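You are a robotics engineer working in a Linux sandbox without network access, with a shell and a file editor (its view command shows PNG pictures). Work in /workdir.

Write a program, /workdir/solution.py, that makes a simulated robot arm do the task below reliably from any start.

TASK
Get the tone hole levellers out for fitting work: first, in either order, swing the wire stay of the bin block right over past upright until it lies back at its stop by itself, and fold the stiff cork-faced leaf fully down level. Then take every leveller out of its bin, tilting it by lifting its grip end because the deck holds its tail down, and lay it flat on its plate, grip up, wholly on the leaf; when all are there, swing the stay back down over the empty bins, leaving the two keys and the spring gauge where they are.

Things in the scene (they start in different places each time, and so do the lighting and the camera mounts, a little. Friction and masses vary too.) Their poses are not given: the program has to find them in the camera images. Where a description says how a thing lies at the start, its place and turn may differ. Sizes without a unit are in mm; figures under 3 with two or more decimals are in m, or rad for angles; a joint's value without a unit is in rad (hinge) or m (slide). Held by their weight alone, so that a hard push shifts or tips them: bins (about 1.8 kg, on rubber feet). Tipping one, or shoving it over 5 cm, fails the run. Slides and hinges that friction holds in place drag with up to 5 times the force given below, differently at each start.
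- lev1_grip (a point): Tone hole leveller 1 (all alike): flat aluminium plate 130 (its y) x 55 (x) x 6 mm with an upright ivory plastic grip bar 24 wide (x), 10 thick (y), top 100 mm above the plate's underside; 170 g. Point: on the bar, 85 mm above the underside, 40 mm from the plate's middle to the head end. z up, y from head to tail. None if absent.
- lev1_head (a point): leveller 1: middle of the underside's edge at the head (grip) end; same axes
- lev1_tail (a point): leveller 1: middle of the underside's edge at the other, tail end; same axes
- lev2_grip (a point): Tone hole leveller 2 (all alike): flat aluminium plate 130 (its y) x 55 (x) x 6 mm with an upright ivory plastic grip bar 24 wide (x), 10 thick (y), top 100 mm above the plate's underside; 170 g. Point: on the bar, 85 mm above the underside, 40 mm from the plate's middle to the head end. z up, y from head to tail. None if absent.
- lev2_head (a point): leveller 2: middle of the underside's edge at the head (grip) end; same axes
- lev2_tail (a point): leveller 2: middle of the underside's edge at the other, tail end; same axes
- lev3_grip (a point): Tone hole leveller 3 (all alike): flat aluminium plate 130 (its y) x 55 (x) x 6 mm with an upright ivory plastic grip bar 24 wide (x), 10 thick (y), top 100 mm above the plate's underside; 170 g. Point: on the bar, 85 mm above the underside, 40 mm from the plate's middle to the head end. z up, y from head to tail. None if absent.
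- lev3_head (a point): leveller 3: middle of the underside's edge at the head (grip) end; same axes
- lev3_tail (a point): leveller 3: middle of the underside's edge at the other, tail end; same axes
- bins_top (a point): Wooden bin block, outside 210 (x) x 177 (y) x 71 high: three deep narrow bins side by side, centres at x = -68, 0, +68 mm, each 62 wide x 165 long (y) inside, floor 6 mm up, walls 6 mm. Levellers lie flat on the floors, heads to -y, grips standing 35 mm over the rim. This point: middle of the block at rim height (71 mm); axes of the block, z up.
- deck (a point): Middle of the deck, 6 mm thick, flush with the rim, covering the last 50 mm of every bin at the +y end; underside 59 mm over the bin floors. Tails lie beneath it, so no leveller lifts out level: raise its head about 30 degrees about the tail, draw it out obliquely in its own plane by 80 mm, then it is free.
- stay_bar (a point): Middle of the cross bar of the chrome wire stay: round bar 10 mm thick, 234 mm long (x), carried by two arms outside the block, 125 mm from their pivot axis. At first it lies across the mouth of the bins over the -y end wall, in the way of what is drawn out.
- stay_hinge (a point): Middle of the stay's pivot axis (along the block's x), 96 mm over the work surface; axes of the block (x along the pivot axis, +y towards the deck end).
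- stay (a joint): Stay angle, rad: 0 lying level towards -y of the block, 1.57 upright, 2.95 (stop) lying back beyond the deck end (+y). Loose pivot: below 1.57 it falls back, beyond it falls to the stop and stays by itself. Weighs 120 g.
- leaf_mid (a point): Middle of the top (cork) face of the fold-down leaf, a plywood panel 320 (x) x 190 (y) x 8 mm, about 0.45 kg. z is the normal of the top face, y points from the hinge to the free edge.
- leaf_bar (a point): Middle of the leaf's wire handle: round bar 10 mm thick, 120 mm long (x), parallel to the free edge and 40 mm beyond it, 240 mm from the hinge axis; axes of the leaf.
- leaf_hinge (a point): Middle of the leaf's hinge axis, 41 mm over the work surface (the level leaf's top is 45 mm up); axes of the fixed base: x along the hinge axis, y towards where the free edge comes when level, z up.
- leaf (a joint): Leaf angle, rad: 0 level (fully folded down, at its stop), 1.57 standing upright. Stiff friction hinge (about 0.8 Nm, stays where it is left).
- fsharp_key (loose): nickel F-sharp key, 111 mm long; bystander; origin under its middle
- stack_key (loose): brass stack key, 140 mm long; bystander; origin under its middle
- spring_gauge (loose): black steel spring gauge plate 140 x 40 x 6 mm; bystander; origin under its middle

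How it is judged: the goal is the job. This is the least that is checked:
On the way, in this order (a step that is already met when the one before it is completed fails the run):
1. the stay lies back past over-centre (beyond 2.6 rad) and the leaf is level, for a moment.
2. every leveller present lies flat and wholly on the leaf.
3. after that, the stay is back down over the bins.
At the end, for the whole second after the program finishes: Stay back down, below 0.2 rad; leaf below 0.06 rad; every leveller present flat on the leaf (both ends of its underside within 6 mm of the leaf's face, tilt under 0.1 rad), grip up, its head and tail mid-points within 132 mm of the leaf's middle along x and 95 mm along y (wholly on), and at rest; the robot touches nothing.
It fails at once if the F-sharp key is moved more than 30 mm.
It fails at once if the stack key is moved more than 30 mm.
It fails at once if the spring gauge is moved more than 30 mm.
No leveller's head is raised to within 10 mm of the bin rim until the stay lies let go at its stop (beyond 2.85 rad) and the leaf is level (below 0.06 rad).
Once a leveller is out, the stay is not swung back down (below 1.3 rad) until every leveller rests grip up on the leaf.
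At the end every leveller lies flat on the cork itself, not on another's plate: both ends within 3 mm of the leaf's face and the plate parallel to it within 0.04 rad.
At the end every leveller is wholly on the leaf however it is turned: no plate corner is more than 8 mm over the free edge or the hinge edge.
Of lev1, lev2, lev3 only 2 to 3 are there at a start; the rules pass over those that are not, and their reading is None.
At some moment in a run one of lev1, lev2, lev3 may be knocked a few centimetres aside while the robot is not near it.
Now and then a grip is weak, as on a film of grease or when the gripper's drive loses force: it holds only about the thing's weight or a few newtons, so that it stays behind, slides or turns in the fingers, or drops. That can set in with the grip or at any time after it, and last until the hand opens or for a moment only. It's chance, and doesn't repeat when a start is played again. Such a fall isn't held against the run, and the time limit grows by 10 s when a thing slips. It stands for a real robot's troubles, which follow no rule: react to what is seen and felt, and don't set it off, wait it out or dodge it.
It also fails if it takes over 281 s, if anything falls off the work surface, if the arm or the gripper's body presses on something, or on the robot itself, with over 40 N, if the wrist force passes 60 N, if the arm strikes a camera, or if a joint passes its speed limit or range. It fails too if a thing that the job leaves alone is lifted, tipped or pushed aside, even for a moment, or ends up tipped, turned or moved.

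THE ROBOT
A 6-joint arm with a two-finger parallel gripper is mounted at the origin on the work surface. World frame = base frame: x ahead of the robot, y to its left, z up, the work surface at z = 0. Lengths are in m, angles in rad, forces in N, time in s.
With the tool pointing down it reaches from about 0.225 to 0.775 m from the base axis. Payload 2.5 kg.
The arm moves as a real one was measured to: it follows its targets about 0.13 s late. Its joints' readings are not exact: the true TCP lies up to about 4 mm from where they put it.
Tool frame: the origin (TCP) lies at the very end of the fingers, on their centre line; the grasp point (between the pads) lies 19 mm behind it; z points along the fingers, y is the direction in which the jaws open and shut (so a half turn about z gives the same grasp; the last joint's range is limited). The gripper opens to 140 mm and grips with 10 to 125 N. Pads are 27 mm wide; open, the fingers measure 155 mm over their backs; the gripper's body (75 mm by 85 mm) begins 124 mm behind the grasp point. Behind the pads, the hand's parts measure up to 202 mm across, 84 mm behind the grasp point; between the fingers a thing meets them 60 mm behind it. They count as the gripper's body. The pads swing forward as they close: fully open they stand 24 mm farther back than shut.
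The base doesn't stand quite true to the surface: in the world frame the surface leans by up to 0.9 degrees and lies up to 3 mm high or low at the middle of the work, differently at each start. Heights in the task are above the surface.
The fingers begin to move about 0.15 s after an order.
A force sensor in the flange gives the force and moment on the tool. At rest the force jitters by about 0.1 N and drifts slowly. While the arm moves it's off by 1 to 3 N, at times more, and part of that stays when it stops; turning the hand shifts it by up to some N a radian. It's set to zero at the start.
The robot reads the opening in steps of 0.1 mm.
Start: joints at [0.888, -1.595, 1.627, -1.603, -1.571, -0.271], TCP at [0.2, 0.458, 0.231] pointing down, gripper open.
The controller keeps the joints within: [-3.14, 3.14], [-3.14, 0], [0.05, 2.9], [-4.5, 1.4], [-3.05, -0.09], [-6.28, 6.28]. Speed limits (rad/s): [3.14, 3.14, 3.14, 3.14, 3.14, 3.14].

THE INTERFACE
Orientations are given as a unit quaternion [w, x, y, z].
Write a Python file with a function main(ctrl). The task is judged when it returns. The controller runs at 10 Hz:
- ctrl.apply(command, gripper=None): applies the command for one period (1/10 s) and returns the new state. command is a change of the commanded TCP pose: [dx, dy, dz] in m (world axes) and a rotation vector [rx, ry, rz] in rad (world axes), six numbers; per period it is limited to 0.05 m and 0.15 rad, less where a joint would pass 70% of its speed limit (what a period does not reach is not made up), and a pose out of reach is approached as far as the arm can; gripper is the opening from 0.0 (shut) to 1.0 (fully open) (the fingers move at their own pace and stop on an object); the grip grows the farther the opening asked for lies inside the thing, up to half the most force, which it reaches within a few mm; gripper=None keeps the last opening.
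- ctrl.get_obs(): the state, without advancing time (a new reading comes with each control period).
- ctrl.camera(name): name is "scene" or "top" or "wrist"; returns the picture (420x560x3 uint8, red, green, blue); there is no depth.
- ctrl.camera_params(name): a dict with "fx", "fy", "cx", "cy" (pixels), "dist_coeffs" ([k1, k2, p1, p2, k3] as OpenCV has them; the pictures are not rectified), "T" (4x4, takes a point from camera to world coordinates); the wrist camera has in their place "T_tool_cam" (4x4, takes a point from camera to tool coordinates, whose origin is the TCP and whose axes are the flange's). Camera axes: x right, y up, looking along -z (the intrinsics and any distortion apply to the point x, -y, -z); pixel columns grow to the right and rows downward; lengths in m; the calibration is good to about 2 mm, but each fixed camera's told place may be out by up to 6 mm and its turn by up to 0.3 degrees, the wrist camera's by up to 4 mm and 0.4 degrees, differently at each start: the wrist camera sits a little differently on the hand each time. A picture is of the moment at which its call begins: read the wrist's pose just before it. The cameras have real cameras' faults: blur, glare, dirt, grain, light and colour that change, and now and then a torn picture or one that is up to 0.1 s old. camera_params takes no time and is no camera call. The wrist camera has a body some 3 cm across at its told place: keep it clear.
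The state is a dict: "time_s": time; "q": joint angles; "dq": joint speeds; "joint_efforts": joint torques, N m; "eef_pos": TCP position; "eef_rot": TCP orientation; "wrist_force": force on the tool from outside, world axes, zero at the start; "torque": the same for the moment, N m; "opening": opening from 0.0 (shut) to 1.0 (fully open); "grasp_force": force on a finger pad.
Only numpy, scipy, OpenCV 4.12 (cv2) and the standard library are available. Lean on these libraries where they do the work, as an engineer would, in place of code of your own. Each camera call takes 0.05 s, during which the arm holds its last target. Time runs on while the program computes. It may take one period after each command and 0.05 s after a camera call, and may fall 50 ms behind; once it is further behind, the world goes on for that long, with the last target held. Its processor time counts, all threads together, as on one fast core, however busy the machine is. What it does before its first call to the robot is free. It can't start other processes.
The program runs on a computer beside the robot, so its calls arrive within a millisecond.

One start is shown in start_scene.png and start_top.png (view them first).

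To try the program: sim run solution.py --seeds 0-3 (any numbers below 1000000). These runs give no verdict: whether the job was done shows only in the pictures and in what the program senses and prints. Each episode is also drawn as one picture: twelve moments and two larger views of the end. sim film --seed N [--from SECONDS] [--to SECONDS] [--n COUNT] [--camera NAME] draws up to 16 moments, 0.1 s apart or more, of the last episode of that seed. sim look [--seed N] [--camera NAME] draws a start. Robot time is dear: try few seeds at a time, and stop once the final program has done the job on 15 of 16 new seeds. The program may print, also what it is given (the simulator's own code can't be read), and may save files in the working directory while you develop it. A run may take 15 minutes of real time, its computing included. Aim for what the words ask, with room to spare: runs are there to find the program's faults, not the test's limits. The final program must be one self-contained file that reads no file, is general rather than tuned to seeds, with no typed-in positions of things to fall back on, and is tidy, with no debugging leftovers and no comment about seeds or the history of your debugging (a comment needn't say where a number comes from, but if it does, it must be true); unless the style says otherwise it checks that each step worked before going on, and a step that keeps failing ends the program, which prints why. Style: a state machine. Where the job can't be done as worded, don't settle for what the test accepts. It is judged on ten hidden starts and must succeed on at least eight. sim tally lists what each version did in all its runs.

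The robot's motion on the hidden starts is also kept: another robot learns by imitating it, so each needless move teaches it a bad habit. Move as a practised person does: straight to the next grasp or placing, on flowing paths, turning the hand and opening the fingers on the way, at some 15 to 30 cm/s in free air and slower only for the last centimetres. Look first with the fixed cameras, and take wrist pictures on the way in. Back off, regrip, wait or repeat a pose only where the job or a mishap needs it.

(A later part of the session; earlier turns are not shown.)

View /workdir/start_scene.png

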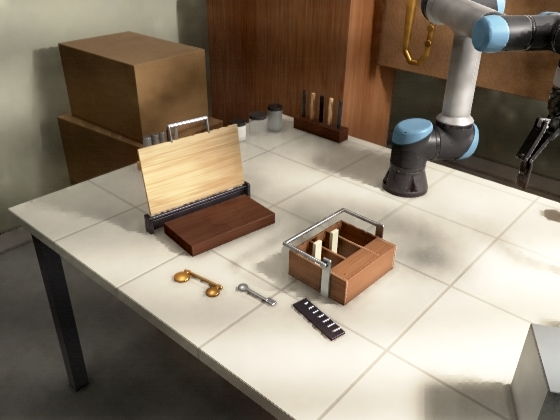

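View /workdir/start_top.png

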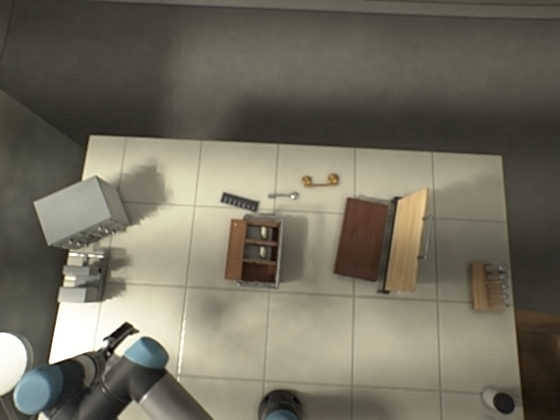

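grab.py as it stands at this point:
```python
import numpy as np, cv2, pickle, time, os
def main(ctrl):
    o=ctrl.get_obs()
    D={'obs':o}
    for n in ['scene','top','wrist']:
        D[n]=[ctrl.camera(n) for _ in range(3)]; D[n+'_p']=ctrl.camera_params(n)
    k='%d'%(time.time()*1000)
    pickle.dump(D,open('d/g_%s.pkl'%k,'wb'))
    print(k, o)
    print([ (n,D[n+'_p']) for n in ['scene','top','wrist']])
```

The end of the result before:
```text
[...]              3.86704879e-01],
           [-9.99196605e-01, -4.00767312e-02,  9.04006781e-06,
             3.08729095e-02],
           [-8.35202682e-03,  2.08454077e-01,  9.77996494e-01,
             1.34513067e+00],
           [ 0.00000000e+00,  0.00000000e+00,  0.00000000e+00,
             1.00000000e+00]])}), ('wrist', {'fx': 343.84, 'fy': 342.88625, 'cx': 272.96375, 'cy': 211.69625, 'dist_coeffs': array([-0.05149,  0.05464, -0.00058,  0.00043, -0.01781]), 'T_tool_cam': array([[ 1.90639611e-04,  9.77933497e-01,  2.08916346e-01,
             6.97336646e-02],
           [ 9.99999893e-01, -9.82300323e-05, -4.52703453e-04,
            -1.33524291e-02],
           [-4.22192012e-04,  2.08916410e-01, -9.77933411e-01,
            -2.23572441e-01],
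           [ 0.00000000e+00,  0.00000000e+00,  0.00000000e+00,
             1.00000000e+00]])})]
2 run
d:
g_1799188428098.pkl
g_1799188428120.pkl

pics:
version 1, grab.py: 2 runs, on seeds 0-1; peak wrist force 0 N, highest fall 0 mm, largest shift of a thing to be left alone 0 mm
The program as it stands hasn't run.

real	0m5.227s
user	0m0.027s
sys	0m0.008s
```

```bash
cd /workdir; rm d/*; cat > grab.py <<'E'
import numpy as np, cv2, pickle
def main(ctrl):
    D={'obs':ctrl.get_obs()}
    for n in ['scene','top']:
        D[n]=[ctrl.camera(n) for _ in range(3)]; D[n+'_p']=ctrl.camera_params(n)
    D['wrist']=[ctrl.camera('wrist')]; D['wrist_p']=ctrl.camera_params('wrist')
    k='%d'%(D['top_p']['T'][0,3]*1e7)
    pickle.dump(D,open('d/k_%s.pkl'%k,'wb'))
    print('KEY',k)
E
sim run grab.py --seeds 0-15 > g.log; python3 - <<'E'
import re,os
t=open('g.log').read()
for s,k in re.findall(r'seed (\d+):.*?KEY (\d+)',t,re.S): os.rename('d/k_%s.pkl'%k,'d/s%s.pkl'%s)
import pickle,cv2,numpy as np
for n in ['scene','top']:
    I=[pickle.load(open('d/s%d.pkl'%s,'rb'))[n][0][...,::-1] for s in range(16)]
    if n=='top': I=[cv2.resize(i[110:380,100:460],None,fx=1.4,fy=1.4,interpolation=cv2.INTER_CUBIC) for i in I]
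    else: I=[i[40:400,40:540] for i in I]
    cv2.imwrite('m_%s.png'%n,np.vstack([np.hstack(I[r*4:r*4+4]) for r in range(4)]))
cv2.imwrite('w.png',pickle.load(open('d/s0.pkl','rb'))['wrist'][0][...,::-1])
E
```

View /workdir/m_scene.png

View /workdir/m_top.png

View /workdir/w.png

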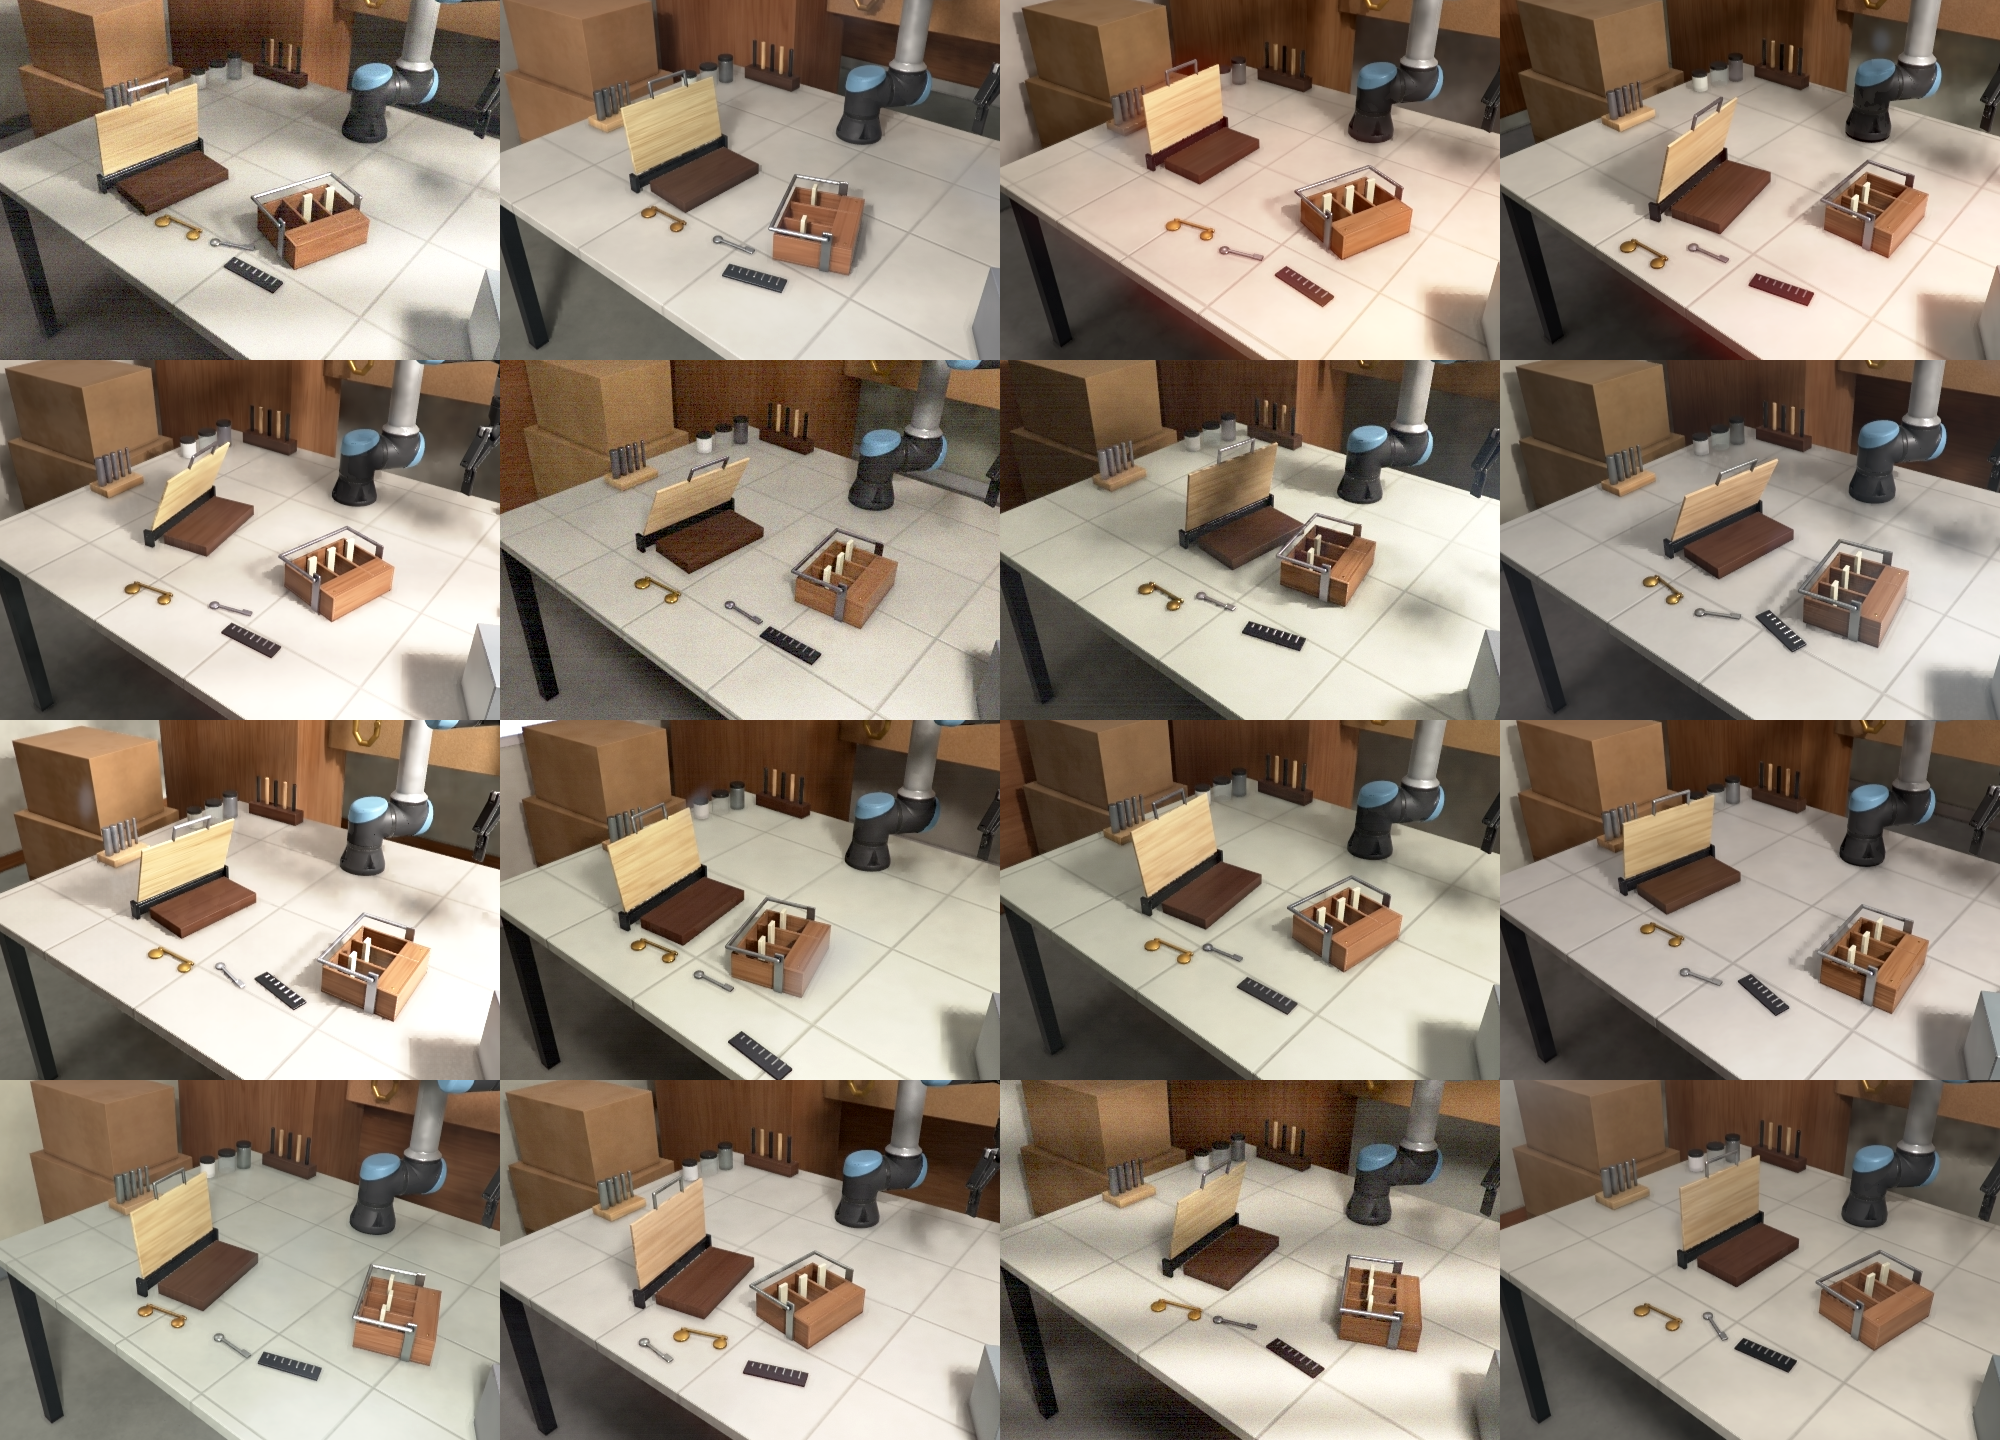

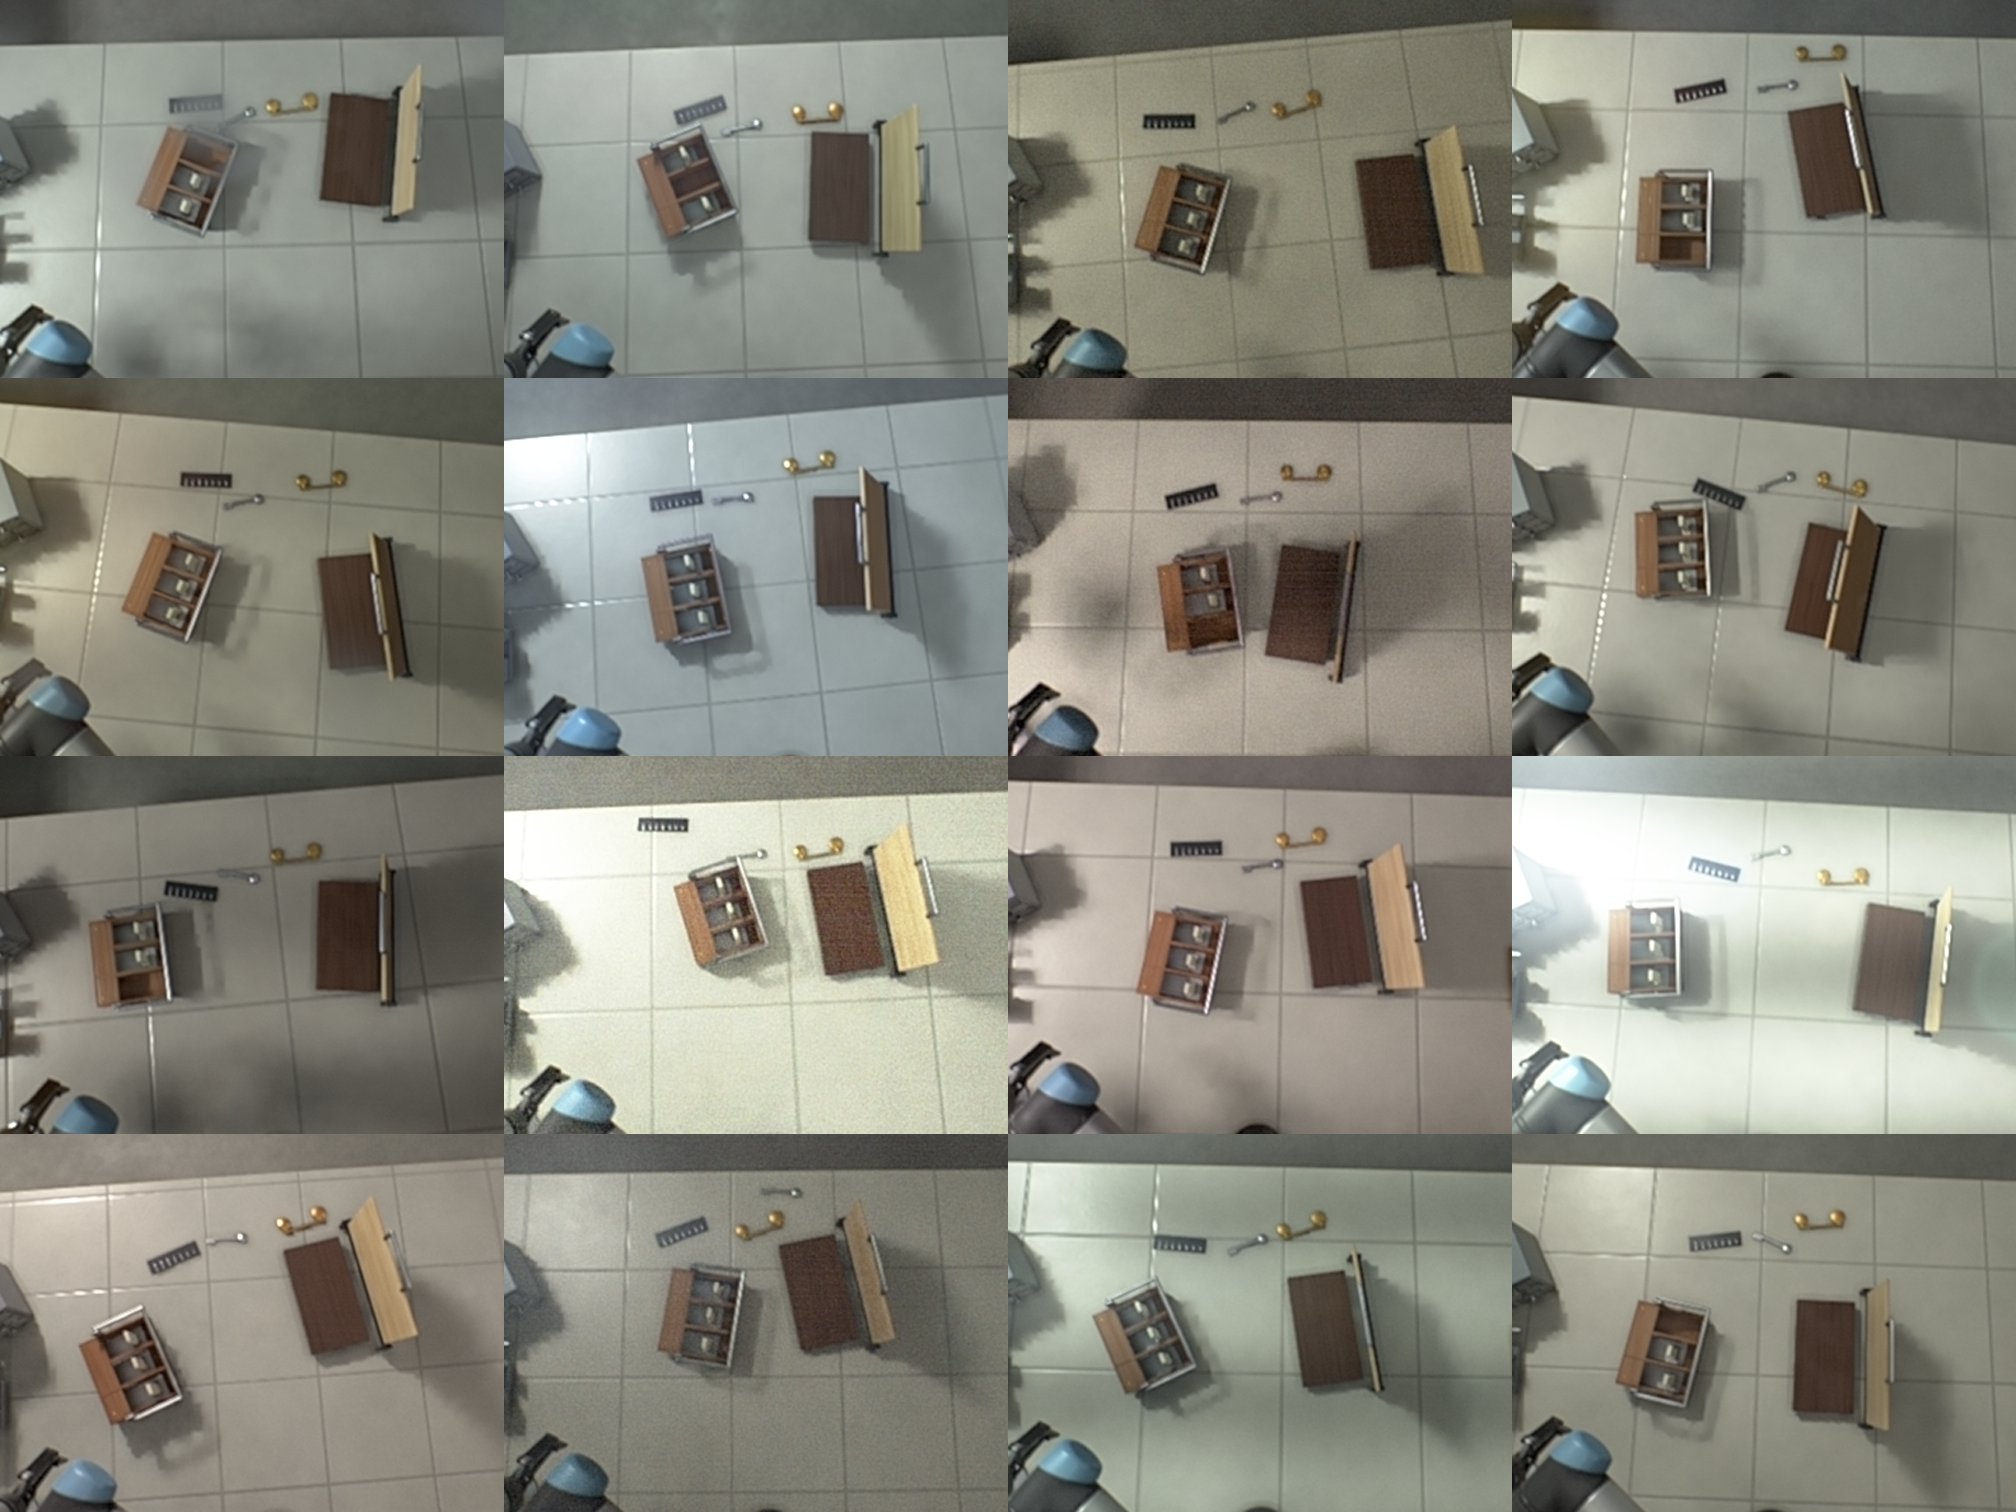

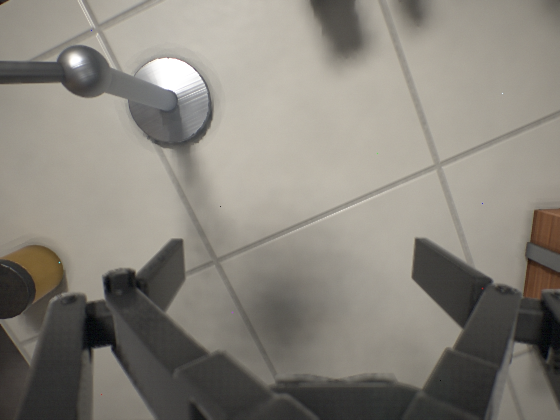

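```bash
cd /workdir; cat > survey.py <<'E'
import numpy as np, cv2, pickle
from scipy.spatial.transform import Rotation as Ro
def R_of(o): return Ro.from_quat(o['eef_rot'],scalar_first=True)
def down(yaw,tilt=0,pit=0): return Ro.from_euler('z',yaw)*Ro.from_euler('y',pit)*Ro.from_euler('x',np.pi+tilt)
def main(ctrl):
    o=ctrl.get_obs(); p=o['eef_pos'].copy(); R=R_of(o)
    D={'w':[]}
    for n in ['scene','top']:
        D[n]=[ctrl.camera(n) for _ in range(3)]; D[n+'_p']=ctrl.camera_params(n)
    D['wrist_p']=ctrl.camera_params('wrist')
    D['w'].append((ctrl.get_obs(),ctrl.camera('wrist')))
    for P,Q,g in [((.5,.2,.2),down(0,-.4),1),((.5,.08,.16),down(0),1),((.52,.0,.16),down(0,.4),.3),((.5,-.15,.33),down(0),.25),((.5,-.18,.2),down(0,-.7),1),((.5,-.3,.35),down(0),0.07),((.45,-.42,.35),down(0,.3),0)]:
        P=np.array(P); n=int(max(np.linalg.norm(P-p)/.02,(Q*R.inv()).magnitude()/.08))+1
        for i in range(n): ctrl.apply(np.r_[(P-p)/n,(Q*R.inv()).as_rotvec()/n],g)
        for i in range(7): 
            o=ctrl.apply(np.zeros(6)); print(np.round((o['eef_pos']-P)*1000,1),round(o['opening'],3),np.round(o['wrist_force'],1))
        print(o['q'])
        p,R=P,Q
        D['w'].append((ctrl.get_obs(),ctrl.camera('wrist')))
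    pickle.dump(D,open('d/v_%d.pkl'%(D['top_p']['T'][0,3]*1e7),'wb'))
E
sim run survey.py --seeds 1; mv d/v_* d/v1.pkl; python3 - <<'E'
import pickle,cv2,numpy as np
D=pickle.load(open('d/v1.pkl','rb'))
I=[cv2.resize(i[...,::-1],None,fx=1.7,fy=1.7,interpolation=cv2.INTER_CUBIC) for o,i in D['w'][1:]]
I.append(cv2.resize(D['scene'][0][90:330,130:450,::-1],I[0].shape[1::-1],interpolation=cv2.INTER_CUBIC))
cv2.imwrite('a.png',np.vstack([np.hstack(I[:2]),np.hstack(I[2:4])]))
cv2.imwrite('b.png',np.vstack([np.hstack(I[4:6]),np.hstack(I[6:8])]))
E
```

View /workdir/a.png

View /workdir/b.png

```text
seed 1: ran (13.9 s)
  peaks (forces smoothed over 0.04 s; joint_speed as a share of its limit): {'wrist_N': 2.88, 'joint_speed': 0.38}
  printed:
    [-6.   5.3  0.5] 1.0 [-2.4 -0.   0.6]
    [-1.3  1.1 -0. ] 1.0 [-3.7  1.9  0.6]
    [-0.3  0.2 -0.1] 1.0 [-4.1  2.2  1.2]
    [-0.  0. -0.] 1.0 [-4.3  2.1  0.6]
    [ 0. -0.  0.] 1.0 [-4.4  2.3  0.7]
    [-0. -0.  0.] 1.0 [-4.6  2.3  0.5]
    [-0. -0. -0.] 1.0 [-4.6  2.3  0.6]
    [ 0.364056 -1.338528  1.453536 -1.536312 -1.943268  0.392268]
    [-0.2  6.6  2. ] 1.0 [-5.  -2.  -0.7]
    [0.  1.2 0.5] 1.0 [-4.5  0.1 -0.7]
    [-0.   0.1  0.1] 1.0 [-4.3  1.1 -1. ]
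    [0.  0.  0.1] 1.0 [-4.   0.8 -0.6]
    [-0.  0.  0.] 1.0 [-4.2  1.1 -0.6]
    [ 0. -0.  0.] 1.0 [-4.2  1.  -0.6]
    [ 0. -0.  0.] 1.0 [-4.1  1.1 -0.4]
    [-0.109224 -1.55802   1.7742   -1.78698  -1.570812 -0.109164]
    [-1.8  6.3 -0.7] 0.3 [-3.6 -3.6 -1.3]
    [-0.4  1.  -0.4] 0.3 [-4.1 -0.3 -2.5]
    [-0.1  0.1 -0.2] 0.3 [-4.1 -0.6 -1.4]
    [-0. -0. -0.] 0.3 [-4.2 -0.5 -1.2]
    [-0.  0. -0.] 0.3 [-4.1 -0.3 -1.1]
    [ 0. -0.  0.] 0.3 [-4.4 -0.3 -1.3]
    [ 0. -0. -0.] 0.3 [-4.2 -0.2 -1.2]
    [-0.504276 -1.475748  1.705728 -1.599276 -1.222896 -0.539748]
    [ 1.   5.  -5.7] 0.25 [-5.   0.4  1.6]
    [ 0.3  1.2 -1.2] 0.25 [-4.4  0.1 -0.4]
    [ 0.1  0.3 -0.3] 0.25 [-4.3 -0.  -0.6]
    [ 0.   0.1 -0.1] 0.25 [-4.   0.1 -0.1]
    [-0.  0.  0.] 0.25 [-4.5  0.4  0.1]
    [ 0. -0. -0.] 0.25 [-4.4  0.4 -0. ]
    [ 0. -0.  0.] 0.25 [-4.3  0.2 -0.1]
    [-0.5511   -1.518552  1.29618  -1.348464 -1.570812 -0.551088]
    [0.  1.4 4.7] 1.0 [-3.5  3.9 -0.7]
    [-0.1  0.6  0.7] 1.0 [-3.9  2.7  1.8]
    [-0.   0.2  0.1] 1.0 [-4.3  2.9  1.6]
    [0.  0.1 0. ] 1.0 [-3.9  2.9  1.6]
    [ 0.  -0.   0.1] 1.0 [-3.8  2.7  1.9]
    [-0. -0. -0.] 1.0 [-3.8  2.8  1.8]
    [ 0. -0. -0.] 1.0 [-4.   2.6  1.8]
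    [-0.187584 -1.526988  1.892448 -2.091984 -2.256084 -0.243156]
    [ 0.4  4.  -6. ] 0.07 [-2.5 -1.9  0.7]
    [ 0.1  0.3 -1.7] 0.07 [-2.5 -0.2 -0.7]
    [ 0.  -0.1 -0.4] 0.07 [-3.8  0.1 -0.4]
    [-0.  -0.1 -0.1] 0.07 [-3.6  0.  -0.4]
    [ 0.  -0.1 -0. ] 0.07 [-3.1  0.2 -0.2]
    [ 0. -0.  0.] 0.07 [-3.2  0.  -0.6]
    [ 0. -0.  0.] 0.07 [-3.2  0.2 -0.4]
    [-0.77232  -1.349928  1.048956 -1.269876 -1.570812 -0.77232 ]
    [3.2 6.1 0.1] 0.0 [-3.6 -3.1 -0.7]
    [ 0.7  0.9 -0.5] 0.0 [-3.5 -1.4 -1. ]
    [ 0.1  0.  -0.3] 0.0 [-3.6 -0.5 -1.2]
    [ 0.  -0.  -0.1] 0.0 [-3.5 -0.1 -1. ]
    [-0.  -0.1 -0. ] 0.0 [-3.5 -0.5 -0.9]
    [-0. -0.  0.] 0.0 [-3.7 -0.5 -0.7]
    [ 0. -0.  0.] 0.0 [-3.7 -0.3 -0.8]
    [-1.05474  -0.985476  0.4875   -0.81     -1.42446  -1.074108]
seed 1 drawn, picture: /workdir/pics/film_19_1.png
1 run
```

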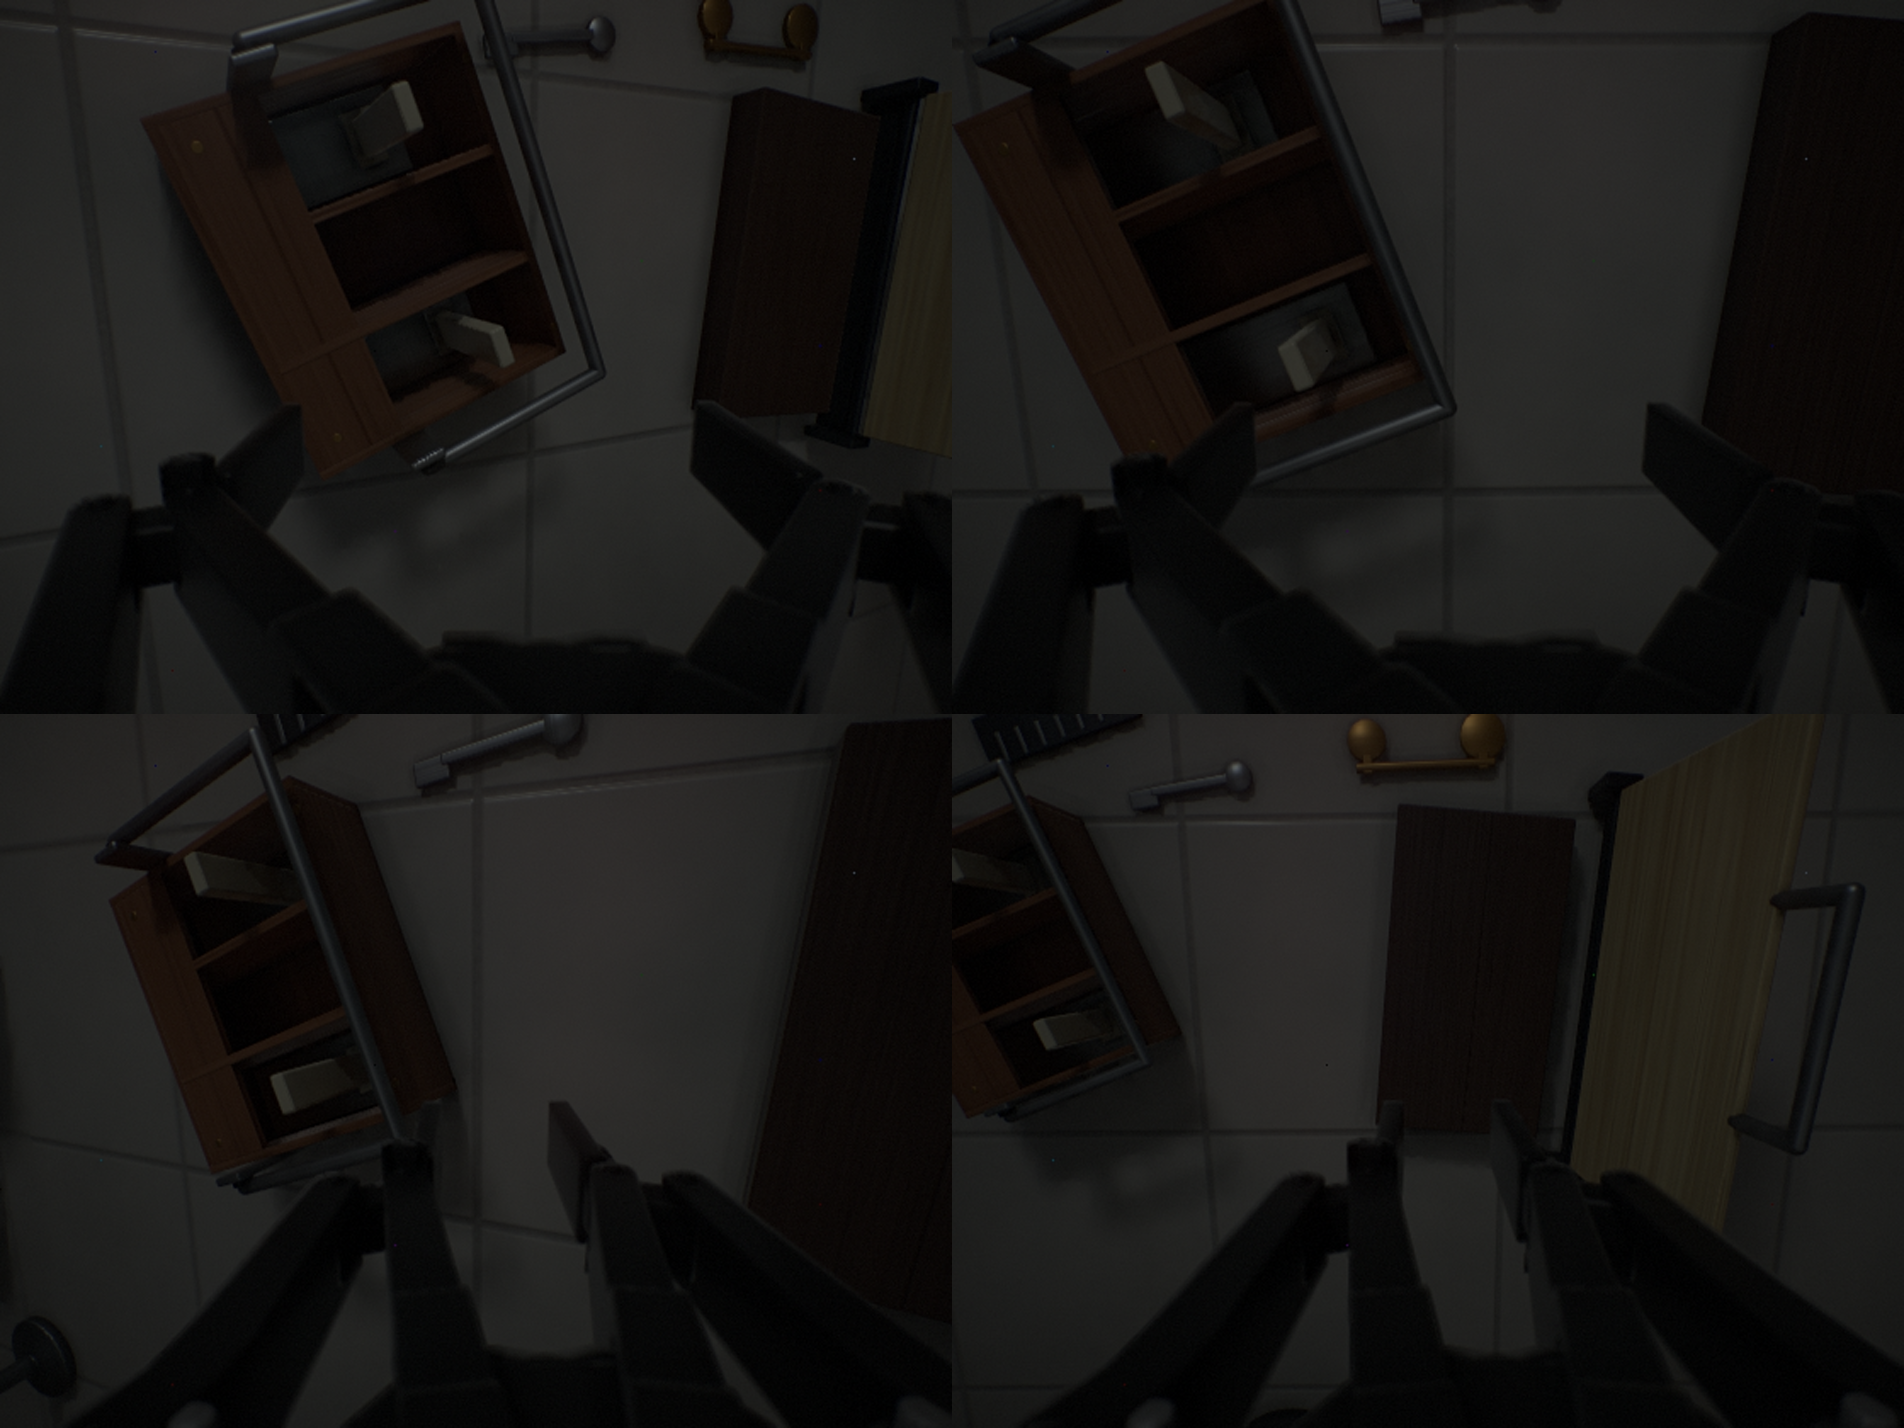

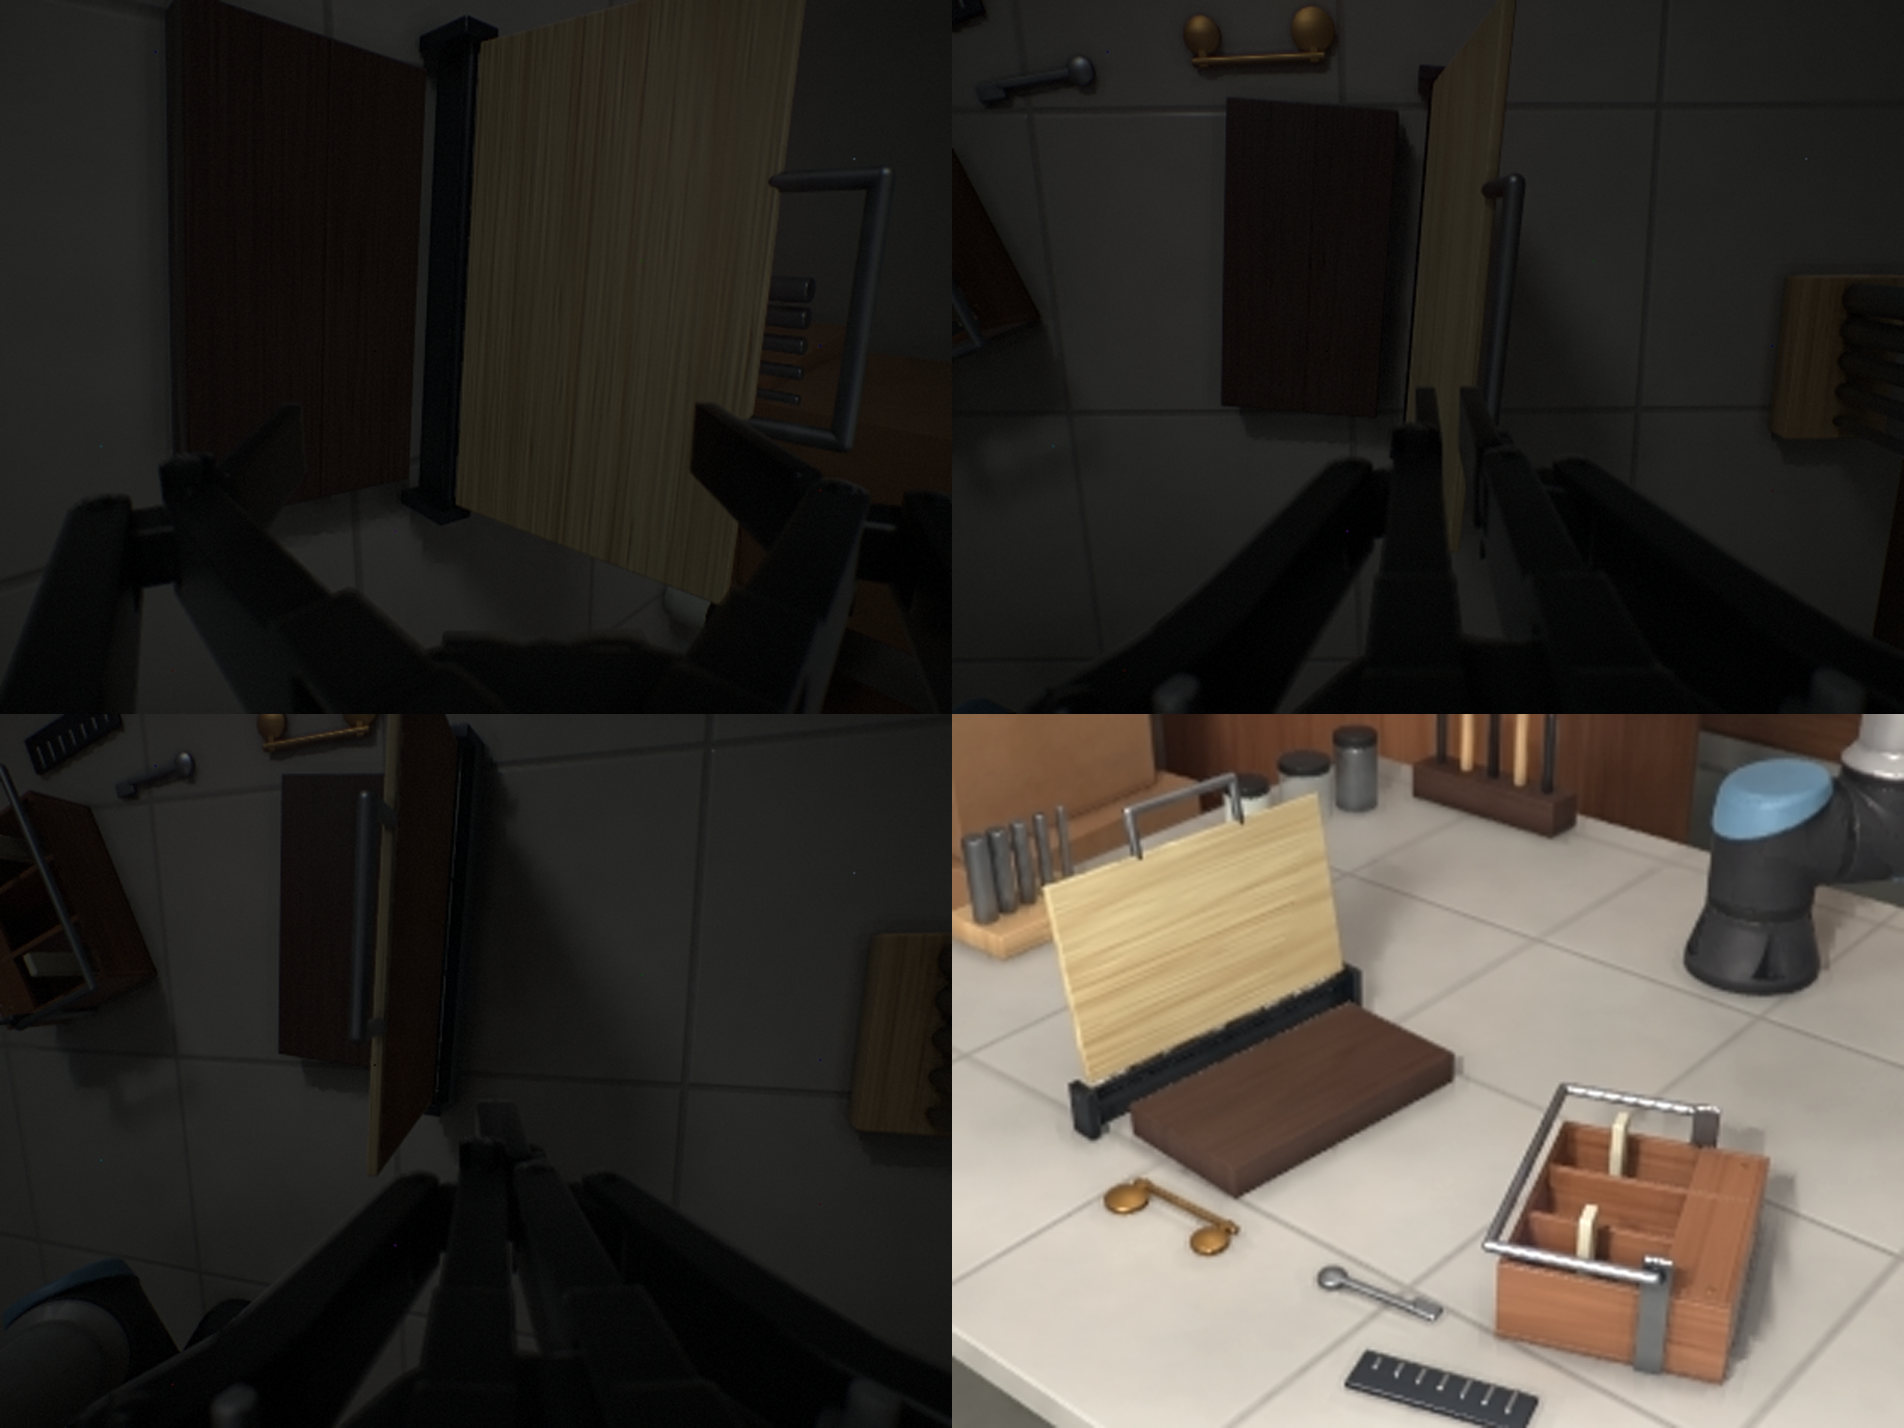

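```bash
cd /workdir; cat > tri.py <<'E'
import pickle,cv2,numpy as np
from scipy.spatial.transform import Rotation as Ro
np.set_printoptions(precision=1,suppress=True)
D=pickle.load(open('d/v1.pkl','rb')); P=D['wrist_p']
K=lambda P:np.array([[P['fx'],0,P['cx']],[0,P['fy'],P['cy']],[0,0,1]])
def ray(i,u,v):
    u%=952; v%=714
    if i==8:
        Q=D['scene_p']; T=Q['T']; uv=((u+.5)/2.975-.5+130,(v+.5)/2.975-.5+90)
    else:
        Q=P;o=D['w'][i][0]; T=np.eye(4); T[:3,:3]=Ro.from_quat(o['eef_rot'],scalar_first=True).as_matrix(); T[:3,3]=o['eef_pos']; T=T@P['T_tool_cam']; uv=((u+.5)/1.7-.5,(v+.5)/1.7-.5)
    x=cv2.undistortPoints(np.array([[uv]],float),K(Q),Q['dist_coeffs'])[0,0]
    d=T[:3,:3]@[x[0],-x[1],-1]; return T[:3,3],d/np.linalg.norm(d)
def tri(*a):
    A=0;b=0;R=[ray(*k) for k in a]
    for o,d in R: M=np.eye(3)-np.outer(d,d);A=A+M;b=b+M@o
    p=np.linalg.solve(A,b); return p*1000
def pl(k,z): o,d=ray(*k); return (o+d*(z/1000-o[2])/d[2])*1000
for n,v in dict(rest_far_free=tri((4,1398,804),(6,1227,98),(1,767,88),(2,1808,13)),rest_far_hinge=tri((4,1575,820),(6,1398,111),(1,880,117),(5,425,69)),
 r1=pl((6,1222,405),37),r2=pl((6,1375,416),37),r3=pl((6,1227,98),37),r4=pl((6,1398,111),37),
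 bar_far=tri((4,1855,892),(5,884,177),(6,1514,183)),bar_near=tri((4,1797,1143),(5,843,440)),
 post1=tri((1,862,92),(5,420,37)),post2=tri((1,920,78),(5,467,16)),post3=tri((1,938,83),(5,497,30)),post4=tri((1,868,442),(5,470,515)),
 leafc=tri((4,1622,790),(5,480,42)),leafc2=tri((1,862,430),(5,456,506)),
 stay_c=tri((1,598,372),(2,1447,408),(4,1143,1059)),stay_p=tri((1,240,40),(2,997,35),(3,113,838)),
 sp1=tri((1,232,53),(2,974,58)),sp2=tri((1,274,44),(2,1016,40)),deck=tri((1,141,120),(2,953,125),(3,110,900)),rim=tri((1,459,22),(3,290,776))).items(): print(n,v)
I=[]
for s in range(16):
    D=pickle.load(open('d/s%d.pkl'%s,'rb')); P=D['wrist_p']; im=D['wrist'][0][...,::-1].copy(); print(np.median(im),end=' ')
    pts=np.array([[x,y*sg,z] for x in(-.0135,.0135) for y in (.07,.0775) for sg in(-1,1) for z in (-.024,-.06)])
    Ti=np.linalg.inv(P['T_tool_cam']); c=(pts@Ti[:3,:3].T+Ti[:3,3])*[1,-1,-1]
    uv=cv2.projectPoints(c,np.zeros(3),np.zeros(3),K(P),P['dist_coeffs'])[0][:,0]
    im=cv2.resize(im,None,fx=3,fy=3,interpolation=cv2.INTER_CUBIC)
    for u in uv: cv2.circle(im,tuple(int(round(a*3+1)) for a in u),2,(0,0,255),-1)
    I.append(np.hstack([im[660:960,360:600],im[660:960,1190:1430]]))
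cv2.imwrite('a.png',np.vstack([np.hstack(I[r*4:r*4+4]) for r in range(4)]))
E
python3 tri.py
```

View /workdir/a.png

```text
rest_far_free [ 689.1 -121.7   33.9]
rest_far_hinge [ 677.8 -270.8   30.9]
r1 [ 411.  -100.3   37. ]
r2 [ 400.3 -247.2   37. ]
r3 [ 687.6 -123.    37. ]
r4 [ 676.4 -270.9   37. ]
bar_far [ 595.6 -334.8  280.2]
bar_near [ 476.7 -325.7  280.9]
post1 [ 709.3 -293.2   -4.4]
post2 [ 710.3 -294.4   45.9]
post3 [ 708.4 -322.3   45.1]
post4 [ 365.4 -290.    53.7]
leafc [ 696.7 -302.9   49.4]
leafc2 [ 380.4 -273.2   56.9]
stay_c [485.   79.3 101.3]
stay_p [658.7 281.8  99.6]
sp1 [647.1 286.  110.9]
sp2 [654.2 268.  108.7]
deck [625.1 327.3  73.5]
rim [689.4 163.   71. ]
145.0 23.0 110.0 64.0 118.0 20.0 120.0 76.0 103.0 111.0 126.0 122.0 21.0 111.0 100.0 128.0
```

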